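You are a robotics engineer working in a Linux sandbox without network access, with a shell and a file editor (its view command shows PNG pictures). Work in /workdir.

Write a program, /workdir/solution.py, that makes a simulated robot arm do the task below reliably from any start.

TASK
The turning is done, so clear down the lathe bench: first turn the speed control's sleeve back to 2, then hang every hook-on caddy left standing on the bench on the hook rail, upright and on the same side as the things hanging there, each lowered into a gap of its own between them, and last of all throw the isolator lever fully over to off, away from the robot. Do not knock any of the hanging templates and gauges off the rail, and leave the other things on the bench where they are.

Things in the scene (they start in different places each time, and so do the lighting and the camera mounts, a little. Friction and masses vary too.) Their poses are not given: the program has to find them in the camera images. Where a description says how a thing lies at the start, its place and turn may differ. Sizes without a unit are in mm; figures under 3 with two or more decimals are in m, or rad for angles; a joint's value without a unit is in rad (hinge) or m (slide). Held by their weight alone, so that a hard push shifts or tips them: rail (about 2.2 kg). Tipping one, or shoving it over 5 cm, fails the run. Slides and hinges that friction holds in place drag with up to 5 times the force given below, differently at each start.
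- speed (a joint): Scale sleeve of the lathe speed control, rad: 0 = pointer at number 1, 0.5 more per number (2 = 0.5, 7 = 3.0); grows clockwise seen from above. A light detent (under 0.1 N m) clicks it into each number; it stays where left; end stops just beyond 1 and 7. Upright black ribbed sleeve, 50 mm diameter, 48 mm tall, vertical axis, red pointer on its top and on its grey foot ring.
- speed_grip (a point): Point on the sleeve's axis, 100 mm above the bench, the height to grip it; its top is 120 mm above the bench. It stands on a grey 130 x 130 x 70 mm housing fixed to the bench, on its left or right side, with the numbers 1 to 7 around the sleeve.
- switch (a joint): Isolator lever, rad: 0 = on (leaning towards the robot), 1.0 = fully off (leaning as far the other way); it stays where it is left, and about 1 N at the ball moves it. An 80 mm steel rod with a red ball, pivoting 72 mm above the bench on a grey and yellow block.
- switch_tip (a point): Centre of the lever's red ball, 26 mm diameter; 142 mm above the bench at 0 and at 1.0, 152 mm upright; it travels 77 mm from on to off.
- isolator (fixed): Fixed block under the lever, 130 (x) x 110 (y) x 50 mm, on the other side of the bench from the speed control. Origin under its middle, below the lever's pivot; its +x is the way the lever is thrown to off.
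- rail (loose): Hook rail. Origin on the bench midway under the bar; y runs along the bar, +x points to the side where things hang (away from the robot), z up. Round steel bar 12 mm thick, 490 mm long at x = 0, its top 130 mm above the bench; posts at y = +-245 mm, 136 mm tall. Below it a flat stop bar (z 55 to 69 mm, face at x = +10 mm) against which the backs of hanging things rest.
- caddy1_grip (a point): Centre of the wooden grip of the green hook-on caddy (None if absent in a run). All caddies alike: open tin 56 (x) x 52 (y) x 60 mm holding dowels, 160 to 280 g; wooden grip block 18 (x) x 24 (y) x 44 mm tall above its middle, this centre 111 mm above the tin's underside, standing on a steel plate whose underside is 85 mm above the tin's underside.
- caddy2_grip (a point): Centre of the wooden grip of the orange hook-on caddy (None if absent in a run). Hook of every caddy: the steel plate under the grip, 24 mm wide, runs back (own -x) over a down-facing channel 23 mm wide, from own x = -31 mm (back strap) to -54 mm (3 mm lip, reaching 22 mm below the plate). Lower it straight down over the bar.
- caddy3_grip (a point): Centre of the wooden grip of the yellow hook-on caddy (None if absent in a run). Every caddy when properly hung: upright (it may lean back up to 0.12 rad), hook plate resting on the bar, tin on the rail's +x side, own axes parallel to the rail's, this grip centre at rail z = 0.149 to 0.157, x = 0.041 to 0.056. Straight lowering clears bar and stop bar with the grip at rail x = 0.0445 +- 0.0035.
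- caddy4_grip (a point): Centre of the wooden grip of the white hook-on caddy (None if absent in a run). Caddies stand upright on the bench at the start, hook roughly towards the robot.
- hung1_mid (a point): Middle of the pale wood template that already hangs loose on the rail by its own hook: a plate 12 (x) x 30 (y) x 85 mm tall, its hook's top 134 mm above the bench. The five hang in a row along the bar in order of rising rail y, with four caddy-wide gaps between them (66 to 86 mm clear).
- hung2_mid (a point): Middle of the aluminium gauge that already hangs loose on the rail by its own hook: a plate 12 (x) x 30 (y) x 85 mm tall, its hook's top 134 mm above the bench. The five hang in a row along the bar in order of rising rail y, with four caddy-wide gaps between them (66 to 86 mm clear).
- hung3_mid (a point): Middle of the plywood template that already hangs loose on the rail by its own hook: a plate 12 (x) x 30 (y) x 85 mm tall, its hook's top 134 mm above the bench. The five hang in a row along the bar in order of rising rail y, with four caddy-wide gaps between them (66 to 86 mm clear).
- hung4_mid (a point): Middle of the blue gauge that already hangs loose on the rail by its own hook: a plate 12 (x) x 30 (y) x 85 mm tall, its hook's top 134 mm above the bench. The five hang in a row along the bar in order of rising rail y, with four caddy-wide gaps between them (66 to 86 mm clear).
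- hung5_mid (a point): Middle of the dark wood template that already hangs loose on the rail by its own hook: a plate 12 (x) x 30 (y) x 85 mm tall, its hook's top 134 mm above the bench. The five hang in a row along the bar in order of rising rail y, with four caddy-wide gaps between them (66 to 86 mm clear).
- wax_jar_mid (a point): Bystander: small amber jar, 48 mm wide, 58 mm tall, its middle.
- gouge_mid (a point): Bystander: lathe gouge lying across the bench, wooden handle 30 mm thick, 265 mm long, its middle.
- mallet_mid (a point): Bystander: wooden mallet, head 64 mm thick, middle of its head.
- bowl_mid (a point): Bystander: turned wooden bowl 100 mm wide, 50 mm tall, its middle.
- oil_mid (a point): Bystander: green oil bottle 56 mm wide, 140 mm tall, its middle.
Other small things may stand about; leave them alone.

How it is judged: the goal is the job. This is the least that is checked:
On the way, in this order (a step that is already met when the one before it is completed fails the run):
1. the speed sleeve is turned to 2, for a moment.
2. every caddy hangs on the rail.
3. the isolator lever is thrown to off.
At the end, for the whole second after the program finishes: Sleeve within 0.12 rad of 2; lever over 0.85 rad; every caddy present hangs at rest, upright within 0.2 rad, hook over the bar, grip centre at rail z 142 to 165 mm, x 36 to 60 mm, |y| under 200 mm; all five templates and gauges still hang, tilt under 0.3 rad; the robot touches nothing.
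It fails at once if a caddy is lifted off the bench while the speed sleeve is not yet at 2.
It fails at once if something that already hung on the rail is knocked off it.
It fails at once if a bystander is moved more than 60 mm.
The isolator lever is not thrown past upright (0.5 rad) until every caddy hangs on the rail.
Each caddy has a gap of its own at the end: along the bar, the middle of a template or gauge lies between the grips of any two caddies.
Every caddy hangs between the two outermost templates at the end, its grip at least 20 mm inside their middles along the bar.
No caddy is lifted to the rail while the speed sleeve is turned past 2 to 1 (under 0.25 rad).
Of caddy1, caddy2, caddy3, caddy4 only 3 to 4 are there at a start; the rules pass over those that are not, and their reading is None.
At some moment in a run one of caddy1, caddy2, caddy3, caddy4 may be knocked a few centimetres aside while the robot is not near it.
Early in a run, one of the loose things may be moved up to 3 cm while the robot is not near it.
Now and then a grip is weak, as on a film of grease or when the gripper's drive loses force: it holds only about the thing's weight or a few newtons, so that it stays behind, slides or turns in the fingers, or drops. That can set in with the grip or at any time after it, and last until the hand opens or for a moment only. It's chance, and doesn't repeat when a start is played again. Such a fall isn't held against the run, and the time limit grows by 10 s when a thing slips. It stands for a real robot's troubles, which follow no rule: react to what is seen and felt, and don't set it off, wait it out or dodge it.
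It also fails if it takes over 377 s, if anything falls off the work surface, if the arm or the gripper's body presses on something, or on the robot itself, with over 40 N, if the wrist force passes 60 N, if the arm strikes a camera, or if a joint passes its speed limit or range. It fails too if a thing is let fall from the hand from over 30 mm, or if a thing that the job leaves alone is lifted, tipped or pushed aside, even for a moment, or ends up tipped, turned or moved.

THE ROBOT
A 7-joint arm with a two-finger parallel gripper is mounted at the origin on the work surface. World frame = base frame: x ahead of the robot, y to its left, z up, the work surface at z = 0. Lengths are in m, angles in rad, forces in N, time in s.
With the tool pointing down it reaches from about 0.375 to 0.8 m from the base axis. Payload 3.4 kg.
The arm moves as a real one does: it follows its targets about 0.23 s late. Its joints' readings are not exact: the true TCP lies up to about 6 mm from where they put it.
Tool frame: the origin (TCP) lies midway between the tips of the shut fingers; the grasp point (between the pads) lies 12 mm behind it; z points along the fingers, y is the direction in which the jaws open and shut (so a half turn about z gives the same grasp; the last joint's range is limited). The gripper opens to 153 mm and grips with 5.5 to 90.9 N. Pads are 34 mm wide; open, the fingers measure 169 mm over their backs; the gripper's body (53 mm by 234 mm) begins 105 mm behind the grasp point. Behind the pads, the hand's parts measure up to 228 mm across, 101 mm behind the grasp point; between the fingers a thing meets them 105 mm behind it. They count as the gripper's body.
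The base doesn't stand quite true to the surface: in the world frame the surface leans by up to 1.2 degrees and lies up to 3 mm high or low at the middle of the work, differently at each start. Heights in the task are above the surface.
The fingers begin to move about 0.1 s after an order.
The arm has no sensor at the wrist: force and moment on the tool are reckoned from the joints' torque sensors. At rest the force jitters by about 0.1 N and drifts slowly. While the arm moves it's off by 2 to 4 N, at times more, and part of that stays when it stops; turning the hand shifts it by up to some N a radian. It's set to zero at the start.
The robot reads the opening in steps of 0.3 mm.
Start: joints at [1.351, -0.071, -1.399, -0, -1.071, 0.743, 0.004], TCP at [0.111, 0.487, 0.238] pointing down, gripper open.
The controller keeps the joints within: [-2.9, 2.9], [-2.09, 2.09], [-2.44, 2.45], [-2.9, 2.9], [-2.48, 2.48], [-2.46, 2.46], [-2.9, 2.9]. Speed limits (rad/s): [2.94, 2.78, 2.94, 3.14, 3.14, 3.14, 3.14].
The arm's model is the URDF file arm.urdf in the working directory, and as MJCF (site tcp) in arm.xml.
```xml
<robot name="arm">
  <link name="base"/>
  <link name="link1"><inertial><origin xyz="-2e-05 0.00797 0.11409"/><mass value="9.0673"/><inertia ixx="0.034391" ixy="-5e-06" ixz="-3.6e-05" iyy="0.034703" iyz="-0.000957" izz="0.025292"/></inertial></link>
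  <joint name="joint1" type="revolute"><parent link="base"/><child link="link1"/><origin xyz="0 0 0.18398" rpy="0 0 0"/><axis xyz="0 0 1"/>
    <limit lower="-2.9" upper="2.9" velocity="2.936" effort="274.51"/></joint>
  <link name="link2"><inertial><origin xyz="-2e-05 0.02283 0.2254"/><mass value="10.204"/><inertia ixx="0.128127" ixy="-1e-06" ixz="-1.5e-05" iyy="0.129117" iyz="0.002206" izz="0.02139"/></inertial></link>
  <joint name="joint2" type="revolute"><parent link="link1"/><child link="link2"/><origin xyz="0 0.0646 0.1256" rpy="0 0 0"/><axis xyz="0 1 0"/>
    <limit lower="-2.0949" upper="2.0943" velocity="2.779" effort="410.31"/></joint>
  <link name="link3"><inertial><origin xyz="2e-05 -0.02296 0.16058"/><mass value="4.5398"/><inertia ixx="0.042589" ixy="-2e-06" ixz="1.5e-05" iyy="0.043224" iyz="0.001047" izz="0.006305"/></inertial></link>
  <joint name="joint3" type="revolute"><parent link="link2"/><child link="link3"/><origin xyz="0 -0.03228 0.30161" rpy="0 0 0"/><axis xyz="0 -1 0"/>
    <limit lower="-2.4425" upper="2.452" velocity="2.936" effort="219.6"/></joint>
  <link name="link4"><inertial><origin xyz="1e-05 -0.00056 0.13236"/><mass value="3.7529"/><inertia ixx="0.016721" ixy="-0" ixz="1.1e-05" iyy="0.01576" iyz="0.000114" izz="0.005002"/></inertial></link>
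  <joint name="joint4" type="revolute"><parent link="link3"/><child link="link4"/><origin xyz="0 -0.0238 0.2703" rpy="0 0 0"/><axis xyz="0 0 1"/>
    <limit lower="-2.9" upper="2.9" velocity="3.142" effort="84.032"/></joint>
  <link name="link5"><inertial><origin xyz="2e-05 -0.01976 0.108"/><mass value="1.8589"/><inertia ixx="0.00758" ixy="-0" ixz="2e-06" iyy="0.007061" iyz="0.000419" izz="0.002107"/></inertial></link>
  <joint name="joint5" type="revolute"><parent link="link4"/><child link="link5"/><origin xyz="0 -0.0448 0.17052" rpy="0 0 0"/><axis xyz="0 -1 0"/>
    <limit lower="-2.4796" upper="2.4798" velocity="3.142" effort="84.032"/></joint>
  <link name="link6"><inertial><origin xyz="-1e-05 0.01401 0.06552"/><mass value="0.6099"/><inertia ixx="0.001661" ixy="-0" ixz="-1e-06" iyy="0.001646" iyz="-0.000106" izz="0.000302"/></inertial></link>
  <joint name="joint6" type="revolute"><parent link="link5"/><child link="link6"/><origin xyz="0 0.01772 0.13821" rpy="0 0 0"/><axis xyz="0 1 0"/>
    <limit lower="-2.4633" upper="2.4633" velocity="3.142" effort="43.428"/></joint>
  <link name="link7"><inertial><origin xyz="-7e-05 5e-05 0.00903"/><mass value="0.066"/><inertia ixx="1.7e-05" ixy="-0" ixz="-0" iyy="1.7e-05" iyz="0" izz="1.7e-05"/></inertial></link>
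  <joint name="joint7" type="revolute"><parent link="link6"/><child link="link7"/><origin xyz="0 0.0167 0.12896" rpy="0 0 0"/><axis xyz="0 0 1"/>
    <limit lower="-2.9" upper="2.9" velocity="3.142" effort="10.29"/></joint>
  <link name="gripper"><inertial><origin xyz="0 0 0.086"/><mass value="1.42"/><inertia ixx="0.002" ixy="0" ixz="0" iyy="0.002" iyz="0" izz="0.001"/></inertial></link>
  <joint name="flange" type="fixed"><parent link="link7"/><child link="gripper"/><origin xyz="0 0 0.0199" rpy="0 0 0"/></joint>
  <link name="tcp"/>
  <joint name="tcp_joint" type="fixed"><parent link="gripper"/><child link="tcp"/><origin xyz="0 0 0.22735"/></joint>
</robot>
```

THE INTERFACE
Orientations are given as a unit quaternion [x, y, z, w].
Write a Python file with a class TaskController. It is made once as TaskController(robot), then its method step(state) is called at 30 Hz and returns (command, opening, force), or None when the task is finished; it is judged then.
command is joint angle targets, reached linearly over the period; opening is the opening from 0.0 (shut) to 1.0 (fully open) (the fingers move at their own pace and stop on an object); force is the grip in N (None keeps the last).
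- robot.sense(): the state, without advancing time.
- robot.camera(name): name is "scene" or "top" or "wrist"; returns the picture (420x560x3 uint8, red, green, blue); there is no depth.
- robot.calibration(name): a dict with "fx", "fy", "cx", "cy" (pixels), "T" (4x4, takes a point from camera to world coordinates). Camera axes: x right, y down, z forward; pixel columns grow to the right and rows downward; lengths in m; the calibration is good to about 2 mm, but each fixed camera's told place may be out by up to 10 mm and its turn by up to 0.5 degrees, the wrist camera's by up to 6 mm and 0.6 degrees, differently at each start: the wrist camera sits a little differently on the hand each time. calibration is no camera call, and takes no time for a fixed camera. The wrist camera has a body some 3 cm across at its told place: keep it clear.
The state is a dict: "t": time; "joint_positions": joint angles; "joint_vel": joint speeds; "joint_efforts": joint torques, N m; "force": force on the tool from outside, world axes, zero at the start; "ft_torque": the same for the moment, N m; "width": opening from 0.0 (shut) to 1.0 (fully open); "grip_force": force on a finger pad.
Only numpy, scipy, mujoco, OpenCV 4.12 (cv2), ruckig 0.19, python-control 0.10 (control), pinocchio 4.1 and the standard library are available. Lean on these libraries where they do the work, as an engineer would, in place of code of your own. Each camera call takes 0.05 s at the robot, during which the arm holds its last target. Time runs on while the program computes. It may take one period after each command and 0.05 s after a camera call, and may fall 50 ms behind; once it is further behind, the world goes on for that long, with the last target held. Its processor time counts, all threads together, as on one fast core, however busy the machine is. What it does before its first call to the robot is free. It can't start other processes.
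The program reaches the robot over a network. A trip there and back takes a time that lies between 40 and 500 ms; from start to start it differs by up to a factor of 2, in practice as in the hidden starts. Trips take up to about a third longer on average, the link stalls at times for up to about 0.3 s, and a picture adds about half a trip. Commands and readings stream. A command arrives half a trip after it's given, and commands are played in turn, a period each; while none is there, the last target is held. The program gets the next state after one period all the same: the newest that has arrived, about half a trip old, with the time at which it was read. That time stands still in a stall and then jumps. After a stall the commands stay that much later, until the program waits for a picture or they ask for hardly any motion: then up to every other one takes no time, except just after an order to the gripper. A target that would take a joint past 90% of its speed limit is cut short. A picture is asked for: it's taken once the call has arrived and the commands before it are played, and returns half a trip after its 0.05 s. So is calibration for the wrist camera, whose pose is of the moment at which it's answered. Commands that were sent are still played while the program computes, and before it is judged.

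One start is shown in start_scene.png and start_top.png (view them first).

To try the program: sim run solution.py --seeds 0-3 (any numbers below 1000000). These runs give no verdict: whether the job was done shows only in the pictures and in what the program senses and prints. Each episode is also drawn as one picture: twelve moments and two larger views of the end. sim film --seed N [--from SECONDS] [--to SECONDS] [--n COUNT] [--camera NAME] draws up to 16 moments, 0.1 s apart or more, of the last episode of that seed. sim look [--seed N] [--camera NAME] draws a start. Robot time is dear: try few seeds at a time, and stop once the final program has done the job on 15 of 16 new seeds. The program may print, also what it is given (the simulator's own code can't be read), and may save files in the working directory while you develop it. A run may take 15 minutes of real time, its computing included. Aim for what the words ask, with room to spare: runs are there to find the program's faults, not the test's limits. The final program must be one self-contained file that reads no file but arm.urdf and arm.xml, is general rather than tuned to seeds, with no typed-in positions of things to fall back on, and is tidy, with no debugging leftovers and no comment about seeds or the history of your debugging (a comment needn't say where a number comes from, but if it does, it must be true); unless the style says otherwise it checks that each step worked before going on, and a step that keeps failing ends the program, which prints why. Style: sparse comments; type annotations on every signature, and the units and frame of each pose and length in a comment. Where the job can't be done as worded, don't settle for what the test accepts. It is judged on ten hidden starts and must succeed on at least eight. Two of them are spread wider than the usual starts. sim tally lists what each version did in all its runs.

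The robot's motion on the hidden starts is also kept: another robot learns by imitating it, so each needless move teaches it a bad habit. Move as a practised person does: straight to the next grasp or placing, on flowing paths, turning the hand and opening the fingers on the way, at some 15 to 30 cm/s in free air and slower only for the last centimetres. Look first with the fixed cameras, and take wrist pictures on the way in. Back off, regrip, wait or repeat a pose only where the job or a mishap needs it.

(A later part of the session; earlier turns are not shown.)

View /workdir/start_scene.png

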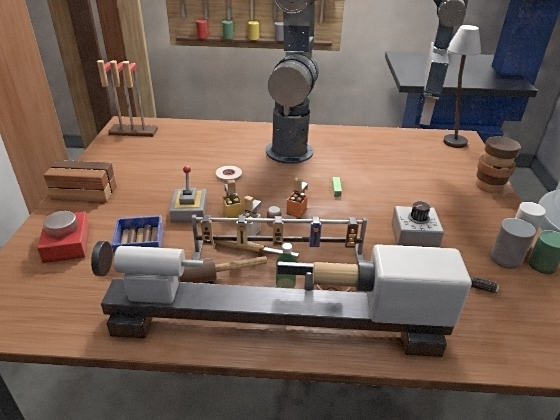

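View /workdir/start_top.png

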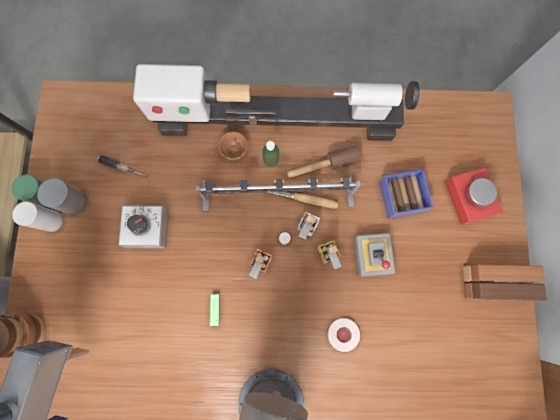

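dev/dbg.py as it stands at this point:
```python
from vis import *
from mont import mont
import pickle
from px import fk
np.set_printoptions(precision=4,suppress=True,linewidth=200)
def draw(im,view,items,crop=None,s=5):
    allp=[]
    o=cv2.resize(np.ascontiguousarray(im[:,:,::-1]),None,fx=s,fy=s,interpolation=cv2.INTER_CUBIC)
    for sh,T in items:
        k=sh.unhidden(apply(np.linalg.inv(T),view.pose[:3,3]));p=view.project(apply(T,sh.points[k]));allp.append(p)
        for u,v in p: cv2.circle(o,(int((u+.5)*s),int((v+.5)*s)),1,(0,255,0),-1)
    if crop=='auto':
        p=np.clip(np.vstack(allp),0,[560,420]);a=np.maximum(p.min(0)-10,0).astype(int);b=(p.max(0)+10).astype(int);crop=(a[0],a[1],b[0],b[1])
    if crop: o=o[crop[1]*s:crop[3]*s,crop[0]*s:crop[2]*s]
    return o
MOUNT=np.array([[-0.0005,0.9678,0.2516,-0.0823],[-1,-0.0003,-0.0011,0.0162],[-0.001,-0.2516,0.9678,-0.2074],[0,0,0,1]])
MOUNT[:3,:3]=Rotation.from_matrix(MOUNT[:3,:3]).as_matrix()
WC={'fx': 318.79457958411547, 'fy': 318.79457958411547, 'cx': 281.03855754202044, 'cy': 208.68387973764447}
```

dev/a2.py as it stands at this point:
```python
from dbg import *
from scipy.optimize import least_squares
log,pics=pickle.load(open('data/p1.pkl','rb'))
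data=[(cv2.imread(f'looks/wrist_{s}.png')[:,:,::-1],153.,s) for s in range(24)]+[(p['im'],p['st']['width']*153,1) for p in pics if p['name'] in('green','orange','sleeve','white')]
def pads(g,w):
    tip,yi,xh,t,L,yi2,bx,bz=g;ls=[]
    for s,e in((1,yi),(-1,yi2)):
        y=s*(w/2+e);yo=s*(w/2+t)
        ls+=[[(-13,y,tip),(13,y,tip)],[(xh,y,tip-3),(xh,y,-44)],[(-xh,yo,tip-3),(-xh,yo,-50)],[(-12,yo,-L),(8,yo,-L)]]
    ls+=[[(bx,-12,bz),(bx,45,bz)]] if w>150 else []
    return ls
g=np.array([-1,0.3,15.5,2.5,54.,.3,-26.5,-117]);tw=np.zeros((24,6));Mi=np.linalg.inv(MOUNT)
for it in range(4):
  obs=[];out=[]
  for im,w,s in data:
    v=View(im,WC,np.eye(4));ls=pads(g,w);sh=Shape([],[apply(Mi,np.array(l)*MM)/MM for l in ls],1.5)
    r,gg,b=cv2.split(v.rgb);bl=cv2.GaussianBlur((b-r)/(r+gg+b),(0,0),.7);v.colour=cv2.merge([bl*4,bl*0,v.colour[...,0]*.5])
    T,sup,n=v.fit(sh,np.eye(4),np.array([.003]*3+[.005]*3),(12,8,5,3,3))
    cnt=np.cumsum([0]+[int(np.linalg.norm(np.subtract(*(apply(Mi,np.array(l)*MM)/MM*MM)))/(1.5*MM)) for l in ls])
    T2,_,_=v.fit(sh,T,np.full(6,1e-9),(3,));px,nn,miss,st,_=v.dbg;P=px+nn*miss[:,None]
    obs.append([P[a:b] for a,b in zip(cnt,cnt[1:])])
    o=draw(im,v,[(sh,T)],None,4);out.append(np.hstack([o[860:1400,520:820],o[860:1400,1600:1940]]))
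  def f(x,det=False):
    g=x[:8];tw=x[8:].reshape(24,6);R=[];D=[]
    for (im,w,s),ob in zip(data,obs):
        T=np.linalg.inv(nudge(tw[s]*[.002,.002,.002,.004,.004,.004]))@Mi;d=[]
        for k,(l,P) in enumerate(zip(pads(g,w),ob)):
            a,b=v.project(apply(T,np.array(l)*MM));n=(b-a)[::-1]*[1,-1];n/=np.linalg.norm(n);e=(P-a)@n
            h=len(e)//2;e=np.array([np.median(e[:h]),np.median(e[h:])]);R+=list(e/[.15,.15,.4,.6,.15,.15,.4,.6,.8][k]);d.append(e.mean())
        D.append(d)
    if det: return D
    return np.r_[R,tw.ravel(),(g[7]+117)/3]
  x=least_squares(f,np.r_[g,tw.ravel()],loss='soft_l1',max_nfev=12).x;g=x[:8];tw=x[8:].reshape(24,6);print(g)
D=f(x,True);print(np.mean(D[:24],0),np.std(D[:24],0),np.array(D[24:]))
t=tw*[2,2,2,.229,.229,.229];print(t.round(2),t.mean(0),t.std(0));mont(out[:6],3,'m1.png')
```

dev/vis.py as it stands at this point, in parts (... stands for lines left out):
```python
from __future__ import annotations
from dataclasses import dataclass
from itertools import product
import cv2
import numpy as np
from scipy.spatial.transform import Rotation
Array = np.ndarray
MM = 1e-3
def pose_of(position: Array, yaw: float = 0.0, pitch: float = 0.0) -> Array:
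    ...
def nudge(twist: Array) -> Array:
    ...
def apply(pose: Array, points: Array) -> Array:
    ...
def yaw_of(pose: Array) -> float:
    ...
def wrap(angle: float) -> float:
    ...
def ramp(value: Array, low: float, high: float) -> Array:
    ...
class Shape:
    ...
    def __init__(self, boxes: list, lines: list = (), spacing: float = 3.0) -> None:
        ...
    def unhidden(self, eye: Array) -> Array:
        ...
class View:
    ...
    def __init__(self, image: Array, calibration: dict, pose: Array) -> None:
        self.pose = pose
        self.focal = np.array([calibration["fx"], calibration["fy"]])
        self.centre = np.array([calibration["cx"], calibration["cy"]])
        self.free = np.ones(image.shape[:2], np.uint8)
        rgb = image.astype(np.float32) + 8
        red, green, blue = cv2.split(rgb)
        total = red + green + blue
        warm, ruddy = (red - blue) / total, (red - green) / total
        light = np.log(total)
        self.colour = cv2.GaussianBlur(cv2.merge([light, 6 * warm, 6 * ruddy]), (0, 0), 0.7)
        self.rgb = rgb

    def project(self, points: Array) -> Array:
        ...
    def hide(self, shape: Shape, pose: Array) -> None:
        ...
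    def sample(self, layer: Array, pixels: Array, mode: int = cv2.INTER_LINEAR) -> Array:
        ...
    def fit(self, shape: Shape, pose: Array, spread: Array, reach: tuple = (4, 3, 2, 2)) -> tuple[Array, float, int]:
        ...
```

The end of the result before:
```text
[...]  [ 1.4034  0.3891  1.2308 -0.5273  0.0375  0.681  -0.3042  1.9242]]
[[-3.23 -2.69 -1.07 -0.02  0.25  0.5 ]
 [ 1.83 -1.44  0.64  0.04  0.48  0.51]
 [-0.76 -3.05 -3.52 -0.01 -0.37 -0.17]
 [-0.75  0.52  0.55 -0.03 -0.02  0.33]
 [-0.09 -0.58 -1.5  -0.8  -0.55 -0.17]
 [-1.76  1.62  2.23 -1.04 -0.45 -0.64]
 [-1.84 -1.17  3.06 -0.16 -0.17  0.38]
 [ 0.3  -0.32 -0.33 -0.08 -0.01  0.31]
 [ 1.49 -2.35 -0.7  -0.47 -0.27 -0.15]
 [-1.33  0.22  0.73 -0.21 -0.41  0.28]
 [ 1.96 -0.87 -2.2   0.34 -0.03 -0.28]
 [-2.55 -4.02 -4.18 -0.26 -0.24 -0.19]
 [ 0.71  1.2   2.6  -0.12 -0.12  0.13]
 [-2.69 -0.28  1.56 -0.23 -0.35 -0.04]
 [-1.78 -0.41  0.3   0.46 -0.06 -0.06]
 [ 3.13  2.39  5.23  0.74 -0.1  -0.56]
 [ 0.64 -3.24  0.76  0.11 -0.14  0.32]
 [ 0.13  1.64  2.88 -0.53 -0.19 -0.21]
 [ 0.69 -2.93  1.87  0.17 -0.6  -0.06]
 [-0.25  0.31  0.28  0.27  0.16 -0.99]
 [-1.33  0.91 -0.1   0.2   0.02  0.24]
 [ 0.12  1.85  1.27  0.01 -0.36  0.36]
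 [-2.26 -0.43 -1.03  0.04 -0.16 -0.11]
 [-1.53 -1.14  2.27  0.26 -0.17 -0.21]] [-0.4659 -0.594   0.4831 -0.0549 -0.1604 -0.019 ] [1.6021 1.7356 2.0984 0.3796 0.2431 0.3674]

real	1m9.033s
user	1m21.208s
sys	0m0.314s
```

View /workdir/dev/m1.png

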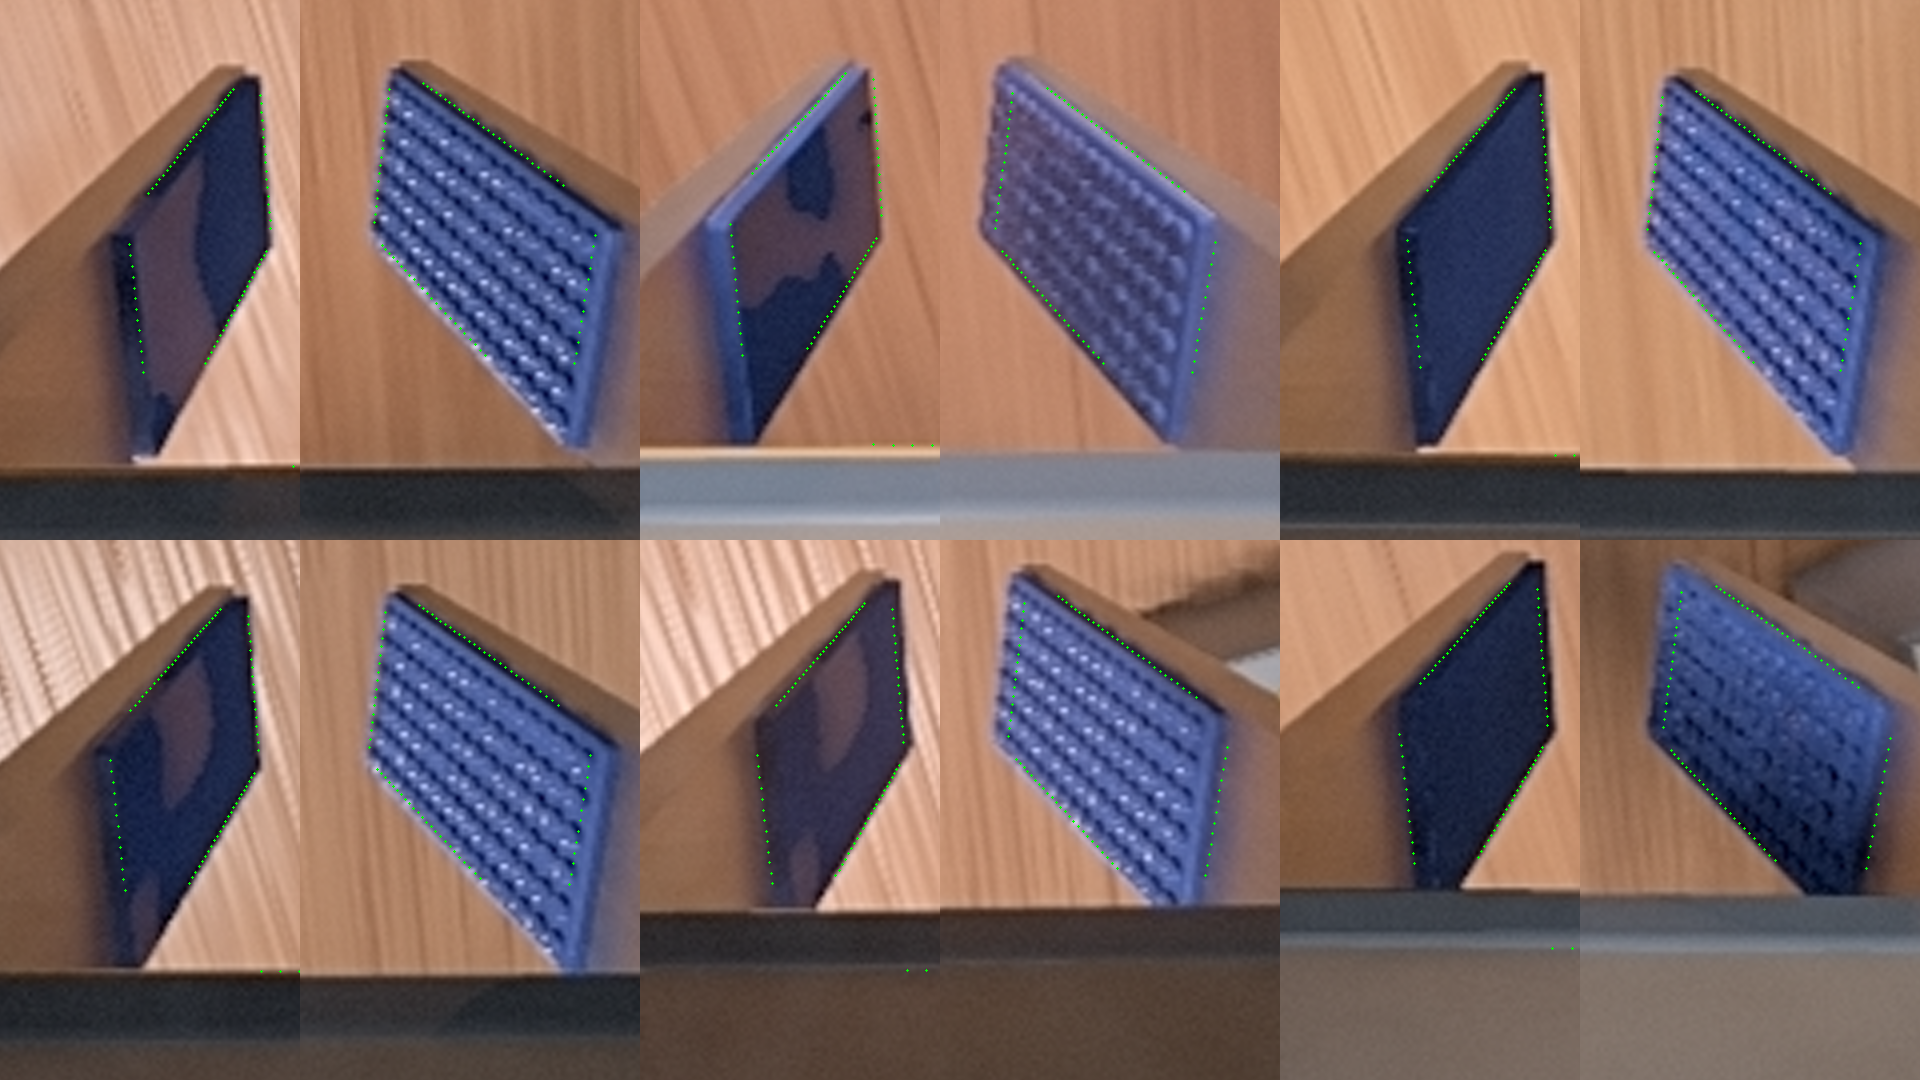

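```bash
cd /workdir/dev; cat > a2.py <<'E'
from dbg import *
from scipy.optimize import least_squares
log,pics=pickle.load(open('data/p1.pkl','rb'))
data=[(cv2.imread(f'looks/wrist_{s}.png')[:,:,::-1],153.,s) for s in range(24)]+[(p['im'],p['st']['width']*153,1) for p in pics if p['name'] in('orange','sleeve','white')]
def pads(g,w):
    tip,yi,xh,t,yi2=g;ls=[]
    for s,e in((1,yi),(-1,yi2)):
        y=s*(w/2+e);yo=s*(w/2+t)
        ls+=[[(-13,y,tip),(13,y,tip)],[(xh,y,-4),(xh,y,-47)],[(-xh,yo,-4),(-xh,yo,-52)]]
    return ls
g=np.array([-1.5,0.3,15.5,3,.3]);tw=np.zeros((24,6));Mi=np.linalg.inv(MOUNT)
for it in range(2):
  obs=[];out=[];fits=[]
  for im,w,s in data:
    v=View(im,WC,np.eye(4));ls=pads(g,w);sh=Shape([],[apply(Mi,np.array(l)*MM)/MM for l in ls],1.5)
    r,gg,b=cv2.split(cv2.GaussianBlur(v.rgb,(0,0),.7));bl=ramp(r-b,0,45);v.colour=cv2.GaussianBlur(cv2.merge([bl,bl*0,bl*0]),(0,0),.7)
    T,sup,n=v.fit(sh,np.eye(4),np.array([.003]*3+[.005]*3),(12,8,5,3,3));fits.append(np.r_[np.linalg.inv(T)[:3,3]*1e3,np.degrees(Rotation.from_matrix(T[:3,:3].T).as_rotvec()),sup])
    cnt=np.cumsum([0]+[int(np.linalg.norm(np.subtract(*(apply(Mi,np.array(l)*MM)/MM*MM)))/(1.5*MM)) for l in ls])
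    T2,_,_=v.fit(sh,T,np.full(6,1e-9),(4,));px,nn,miss,st,_=v.dbg;P=px+nn*miss[:,None]
    obs.append([P[a:b] for a,b in zip(cnt,cnt[1:])])
    o=draw(im,v,[(sh,T)],None,4);out.append(np.hstack([o[860:1400,520:820],o[860:1400,1600:1940]]))
  def f(x,det=False):
    g=x[:5];tw=x[5:].reshape(24,6);R=[];D=[]
    for (im,w,s),ob in zip(data,obs):
        T=np.linalg.inv(nudge(tw[s]*[.002,.002,.002,.004,.004,.004]))@Mi;d=[]
        for k,((a,b),P) in enumerate(zip(v.project(apply(T,np.array(pads(g,w))*MM)),ob)):
            n=(b-a)[::-1]*[1,-1];n/=np.linalg.norm(n);e=(P-a)@n
            h=len(e)//2;e=np.array([e[:h].mean(),e[h:].mean()]);R+=list(e/[.2,.2,.5,.2,.2,.5][k]);d.append(e.mean())
        D.append(d)
    if det: return D
    return np.r_[R,tw.ravel()]
  x=least_squares(f,np.r_[g,tw.ravel()],loss='soft_l1',max_nfev=10).x;g=x[:5];tw=x[5:].reshape(24,6);print(g)
D=f(x,True);print(np.mean(D[:24],0),np.std(D[:24],0),np.array(D[24:]))
t=tw*[2,2,2,.229,.229,.229];print(np.c_[t,fits[:24]].round(2),t.mean(0),t.std(0),np.array(fits[24:]));mont(out[:6],3,'m1.png')
E
time python a2.py
```

View /workdir/dev/m1.png

```text
[-2.5217  0.1244 16.264   2.481   0.5093]
[-3.5117  0.228  15.6471  3.259  -0.5246]
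[ 0.0396  0.0295  0.1741  0.0648  0.0051 -0.0978] [0.133  0.2496 0.8863 0.2099 0.265  0.8281] [[-0.329   0.0467 -0.6621  0.0976 -0.1039  0.5618]
 [-0.557   0.1906 -0.528  -0.3015 -0.1799  0.1425]
 [ 0.1705  2.2763  0.2459 -0.7424 -0.1356  0.9275]]
[[-2.36 -2.38 -0.74  0.1  -0.04  0.21 -2.34 -1.98 -0.91  0.21  0.08  0.34  0.99]
 [ 2.72 -0.95  0.43  0.06  0.16  0.25  2.44 -1.27  1.14 -0.07  0.26  0.21  0.93]
 [-1.87 -2.86 -2.62  0.1  -0.15 -0.16 -1.62 -2.67 -2.94  0.1  -0.13 -0.24  0.99]
 [-1.08  0.27  0.35 -0.   -0.02  0.12 -1.27  0.81  0.29  0.05  0.14  0.16  1.  ]
 [-1.29  2.67 -5.11 -0.15  0.02  0.15 -1.37  2.92 -5.28 -0.05  0.17  0.35  0.95]
 [-2.    5.05 -2.88 -0.23 -0.08  0.05 -1.87  5.83 -3.14 -0.04 -0.02  0.1   0.98]
 [-2.56 -0.32  3.46  0.05 -0.09  0.16 -2.68  0.06  3.32  0.15  0.06  0.23  0.98]
 [-0.23 -0.2  -0.56  0.01  0.03  0.15  0.62  0.62 -0.89  0.17 -0.05  0.26  0.99]
 [ 0.41 -1.08 -0.6   0.05 -0.06 -0.25  1.26 -0.1  -1.    0.2  -0.18 -0.35  0.99]
 [-3.02  0.53  3.17 -0.02 -0.18  0.05 -2.91 -0.39  3.02 -0.18 -0.09  0.15  0.91]
 [ 2.09 -1.26 -4.57  0.02  0.18  0.07  2.34 -1.32 -4.78  0.08  0.21  0.2   0.97]
 [-2.95 -2.92 -4.06  0.09 -0.18 -0.12 -2.7  -2.69 -4.38  0.07 -0.17 -0.2   0.99]
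 [-0.15  1.55  2.62 -0.05 -0.01 -0.   -0.32  2.13  2.53  0.01  0.15  0.14  0.78]
 [-3.77  0.66  3.68  0.01 -0.24  0.01 -3.48 -0.41  3.31 -0.05 -0.21  0.03  0.64]
 [-2.15 -1.18  1.39  0.06 -0.05  0.18 -1.81 -1.94  0.9   0.06 -0.    0.2   0.79]
 [ 3.88  0.7   3.85  0.01  0.22  0.08  3.72  0.93  3.51  0.14  0.42  0.33  0.87]
 [ 0.09 -2.34  2.34  0.13 -0.02 -0.09 -0.42 -2.4   2.19  0.16  0.21  0.01  0.78]
 [-0.32  2.6   2.17 -0.09 -0.13 -0.25  0.17  3.99  1.93  0.16 -0.16 -0.26  0.77]
 [-1.71 -2.61  2.69  0.14 -0.12 -0.04 -1.41 -3.06  2.44  0.1  -0.09 -0.11  0.93]
 [ 1.84 -0.27 -1.09 -0.01  0.03 -0.24  1.94 -0.78 -1.38 -0.16  0.08 -0.36  0.93]
 [-1.15  0.11  1.01  0.02 -0.02  0.12 -1.39  0.58  0.81  0.14  0.15  0.21  0.98]
 [-1.56  1.94  1.68 -0.07 -0.13  0.01 -0.53  2.6   1.16  0.1  -0.28  0.07  0.99]
 [-2.23 -0.26 -3.09 -0.   -0.04  0.18 -1.64  0.17 -3.34  0.12 -0.05  0.25  0.98]
 [-1.65 -1.97  2.59  0.11 -0.18 -0.17 -1.29 -1.03  2.33  0.25 -0.17 -0.29  0.98]] [-0.8762 -0.188   0.255   0.0137 -0.0461  0.018 ] [1.8898 1.9349 2.7116 0.0857 0.1126 0.1498] [[ 2.6614  0.8944 -0.3306  0.1054  0.2608 -0.1172  0.6213]
 [ 2.7484  0.8558 -1.55    0.0974  0.2332 -0.1503  0.7961]
 [ 2.6038  0.1668 -1.0255  0.2544  0.2393  0.0636  0.5916]]

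real	0m11.583s
user	0m16.654s
sys	0m0.306s
```

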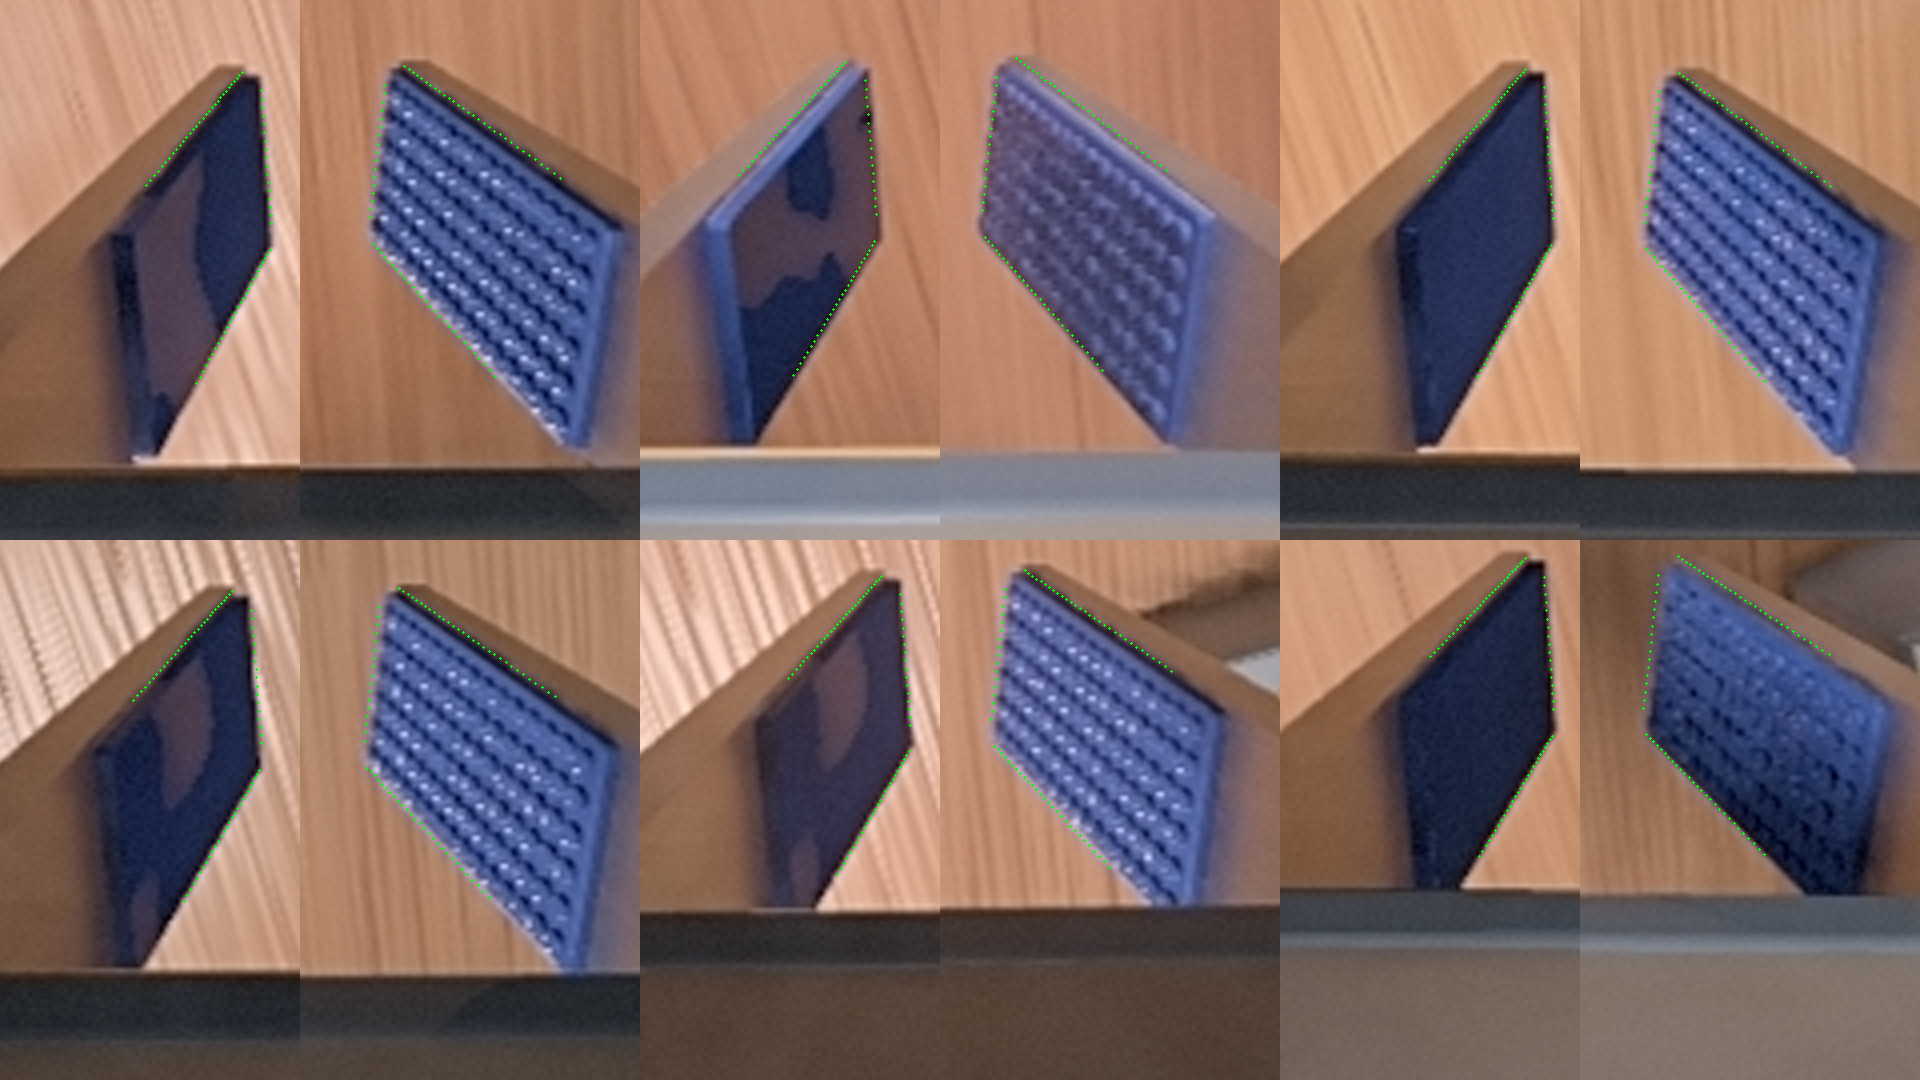

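```bash
cd /workdir/dev; python - <<'E'
s=open('vis.py').read()
a=s.index("        warm, ruddy");b=s.index("        self.rgb = rgb")
s=s[:a]+"""        level = float(np.median(total[:300:4, ::4])) / 3
        self.colour = cv2.GaussianBlur(cv2.merge([total / 3, red - blue, red - green]), (0, 0), 0.7) / level
"""+s[b:]
open('vis.py','w').write(s)
s=open('a2.py').read()
s=s.replace("r,gg,b=cv2","keep=v.colour;r,gg,b=cv2").replace("(12,8,5,3,3));","(12,8,5,3));v.colour=keep;T,sup,n=v.fit(sh,T,np.array([.003]*3+[.005]*3),(3,2,2));").replace("(4,))","(2,))").replace("g=np.array([-1.5,0.3,15.5,3,.3])","g=np.array([-2,0.3,15.5,2.5,.3])")
open('a2.py','w').write(s)
E
python a2.py
```

View /workdir/dev/m1.png

```text
[-2.8508 -0.1743 15.9868  2.2476  0.9196]
[-3.1606 -0.155  15.7406  2.6497  0.5197]
[-0.0038  0.0145  0.028   0.0039  0.0064 -0.0273] [0.1146 0.1334 0.2918 0.1079 0.095  0.2632] [[-0.0422 -0.0569 -0.3379 -0.2717 -0.1263  0.0306]
 [-0.1727 -0.1001 -0.2845 -0.4743  0.1085  0.2621]
 [-0.0028  0.1545  0.5944  0.1349  1.0673  0.4101]]
[[-2.03 -2.36 -0.33  0.09 -0.    0.27 -2.65 -2.15 -0.25  0.16  0.23  0.44  0.96]
 [ 2.79 -1.34 -0.86  0.05  0.16  0.22  2.13 -0.85 -0.91  0.16  0.34  0.21  1.  ]
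 [-1.56 -2.85 -2.67  0.09 -0.13 -0.16 -1.66 -2.51 -2.89  0.14 -0.09 -0.26  0.99]
 [-0.7   0.49  1.68 -0.    0.02  0.18 -1.28  1.    1.56  0.14  0.21  0.22  0.99]
 [-1.04  2.82 -4.61 -0.15  0.03  0.2  -0.64  3.53 -5.15  0.07  0.03  0.45  0.97]
 [-1.76  4.72 -2.29 -0.21 -0.09  0.01 -1.38  6.06 -2.76  0.14 -0.16 -0.07  1.  ]
 [-2.15 -0.44  3.09  0.05 -0.07  0.16 -2.48  0.43  2.96  0.3   0.07  0.22  0.99]
 [ 0.37  0.01  0.67  0.01  0.04  0.12  1.26  0.98  0.23  0.3  -0.11  0.26  0.97]
 [ 0.87 -0.7   0.15  0.04 -0.04 -0.22  1.69 -0.   -0.25  0.23 -0.2  -0.23  0.96]
 [-2.87  0.69  0.54 -0.04 -0.15  0.04 -3.03  0.33  0.52 -0.16 -0.07  0.1   0.97]
 [ 2.35 -1.38 -4.6   0.03  0.22  0.13  2.45 -1.08 -4.79  0.13  0.28  0.33  0.99]
 [-2.74 -2.84 -3.65  0.08 -0.14 -0.03 -2.71 -2.8  -3.91  0.08 -0.12 -0.09  0.99]
 [ 0.07  1.52  2.97 -0.03  0.01  0.04 -0.52  1.99  2.87  0.07  0.2   0.02  1.  ]
 [-3.37  0.35  1.68 -0.01 -0.24 -0.08 -3.57  0.16  1.65 -0.11 -0.15 -0.09  0.98]
 [-1.72 -1.6  -0.8   0.06 -0.03  0.13 -1.93 -1.98 -0.81 -0.05  0.08  0.23  0.98]
 [ 4.03  0.4   2.78  0.02  0.21  0.    4.17  1.3   2.56  0.23  0.24  0.07  0.91]
 [ 0.03 -2.61  1.27  0.13 -0.04 -0.11 -0.64 -2.15  1.2   0.2   0.15 -0.18  0.99]
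 [ 0.21  2.93  3.83 -0.1  -0.11 -0.21  0.85  3.97  3.37  0.17 -0.24 -0.29  0.97]
 [-1.19 -3.09  2.06  0.15 -0.13 -0.13 -1.13 -3.04  1.9   0.12 -0.11 -0.17  1.  ]
 [ 2.1  -0.26 -1.19 -0.01  0.04 -0.22  1.75 -0.86 -1.28 -0.21  0.14 -0.37  0.92]
 [-0.88  0.31  1.25  0.02  0.    0.15 -1.    1.28  1.03  0.28  0.08  0.22  0.98]
 [-1.18  2.23  1.31 -0.08 -0.11 -0.05 -0.51  2.82  0.99  0.08 -0.23  0.01  0.99]
 [-1.73 -0.3  -3.08 -0.01 -0.02  0.15 -1.22  0.03 -3.34  0.09 -0.08  0.28  0.97]
 [-1.13 -1.74  3.5   0.1  -0.15 -0.14 -0.95 -1.06  3.17  0.27 -0.18 -0.25  0.99]] [-0.5517 -0.2092  0.1118  0.011  -0.0295  0.0184] [1.8415 1.9827 2.4901 0.0836 0.1107 0.1498] [[ 2.4664  0.0012 -2.0088  0.1498  0.2698  0.0337  0.9799]
 [ 2.4071  0.0231 -2.4801  0.1075  0.2976  0.0893  0.956 ]
 [ 2.6358 -0.4529 -1.5299  0.1715  0.1918  0.2473  0.9065]]
```

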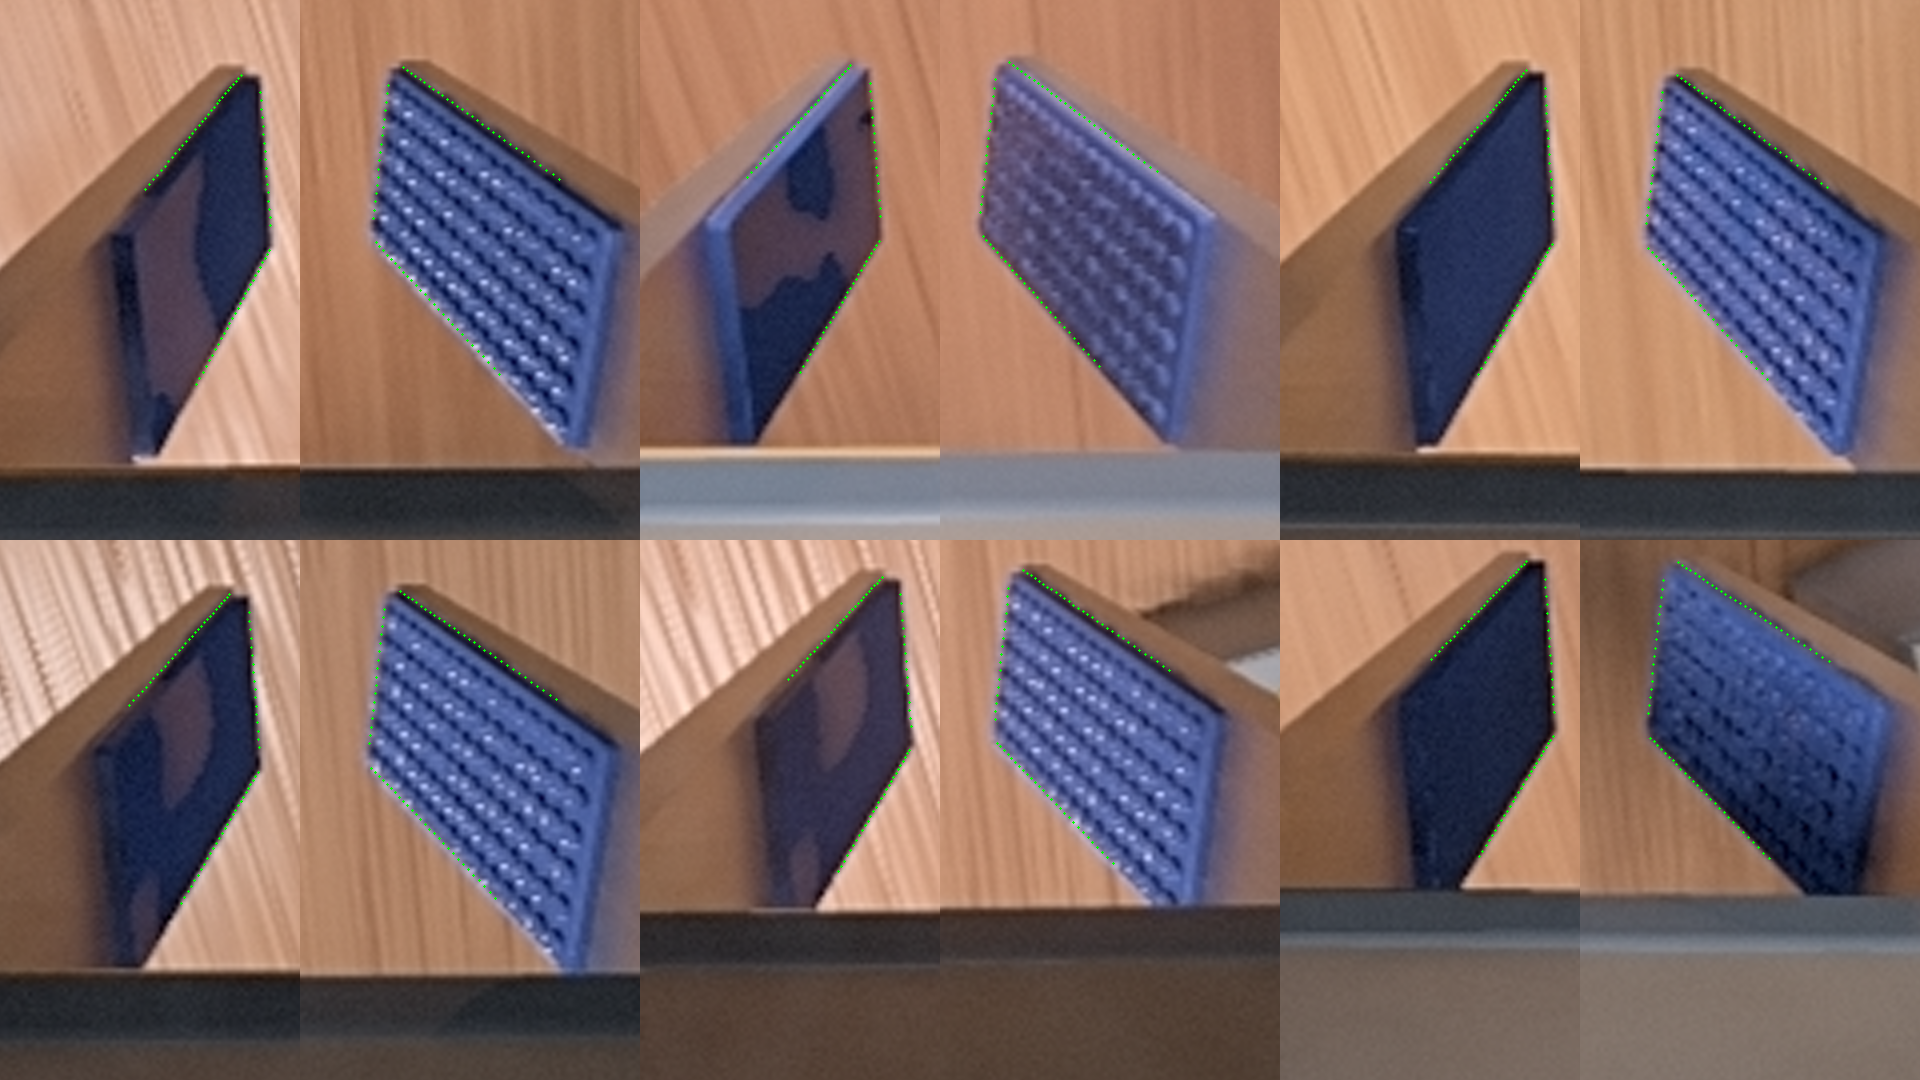

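```bash
cd /workdir/dev; cat > a3.py <<'E'
from dbg import *
log,pics=pickle.load(open('data/p1.pkl','rb'));P={p['name']:p for p in pics}
M=MOUNT@nudge(np.r_[np.array([2.5,-.8,-1.2])*MM,np.radians([.1,.25,.15])])
def rect(n,c,yaw,z,half=.075,res=.0002):
    p=P[n];v=View(p['im'],WC,fk(p['qc'])@M);a=np.arange(-half,half,res);X,Y=np.meshgrid(a,-a)
    pts=apply(pose_of([c[0],c[1],z],yaw),np.stack([X,Y,0*X],-1));o=v.sample(np.ascontiguousarray(p['im'][:,:,::-1]),v.project(pts),cv2.INTER_CUBIC)
    g=o.copy()
    for k in range(0,len(a),50):
        k=k+int(round(half/res))%50;cv2.line(g,(k,0),(k,len(a)),(0,0,0),1);cv2.line(g,(0,k),(len(a),k),(0,0,0),1)
    o=cv2.addWeighted(o,.7,g,.3,0);h=int(round(half/res));cv2.drawMarker(o,(h,h),(0,255,0));cv2.putText(o,f'{n} z={z}',(5,20),0,.7,(255,255,255),2);return o
mont([rect('rail26',(.628,.17),0,.134),rect('rail18',(.628,.17),0,.134),rect('rail26',(.645,.28),0,.008),rect('rail26',(.628,.25),0,.136),rect('sleeve',(.48,-.405),.3,.07),rect('lever',(.45,.365),-.1,.051)],3,'m1.png')
E
python a3.py
```

View /workdir/dev/m1.png

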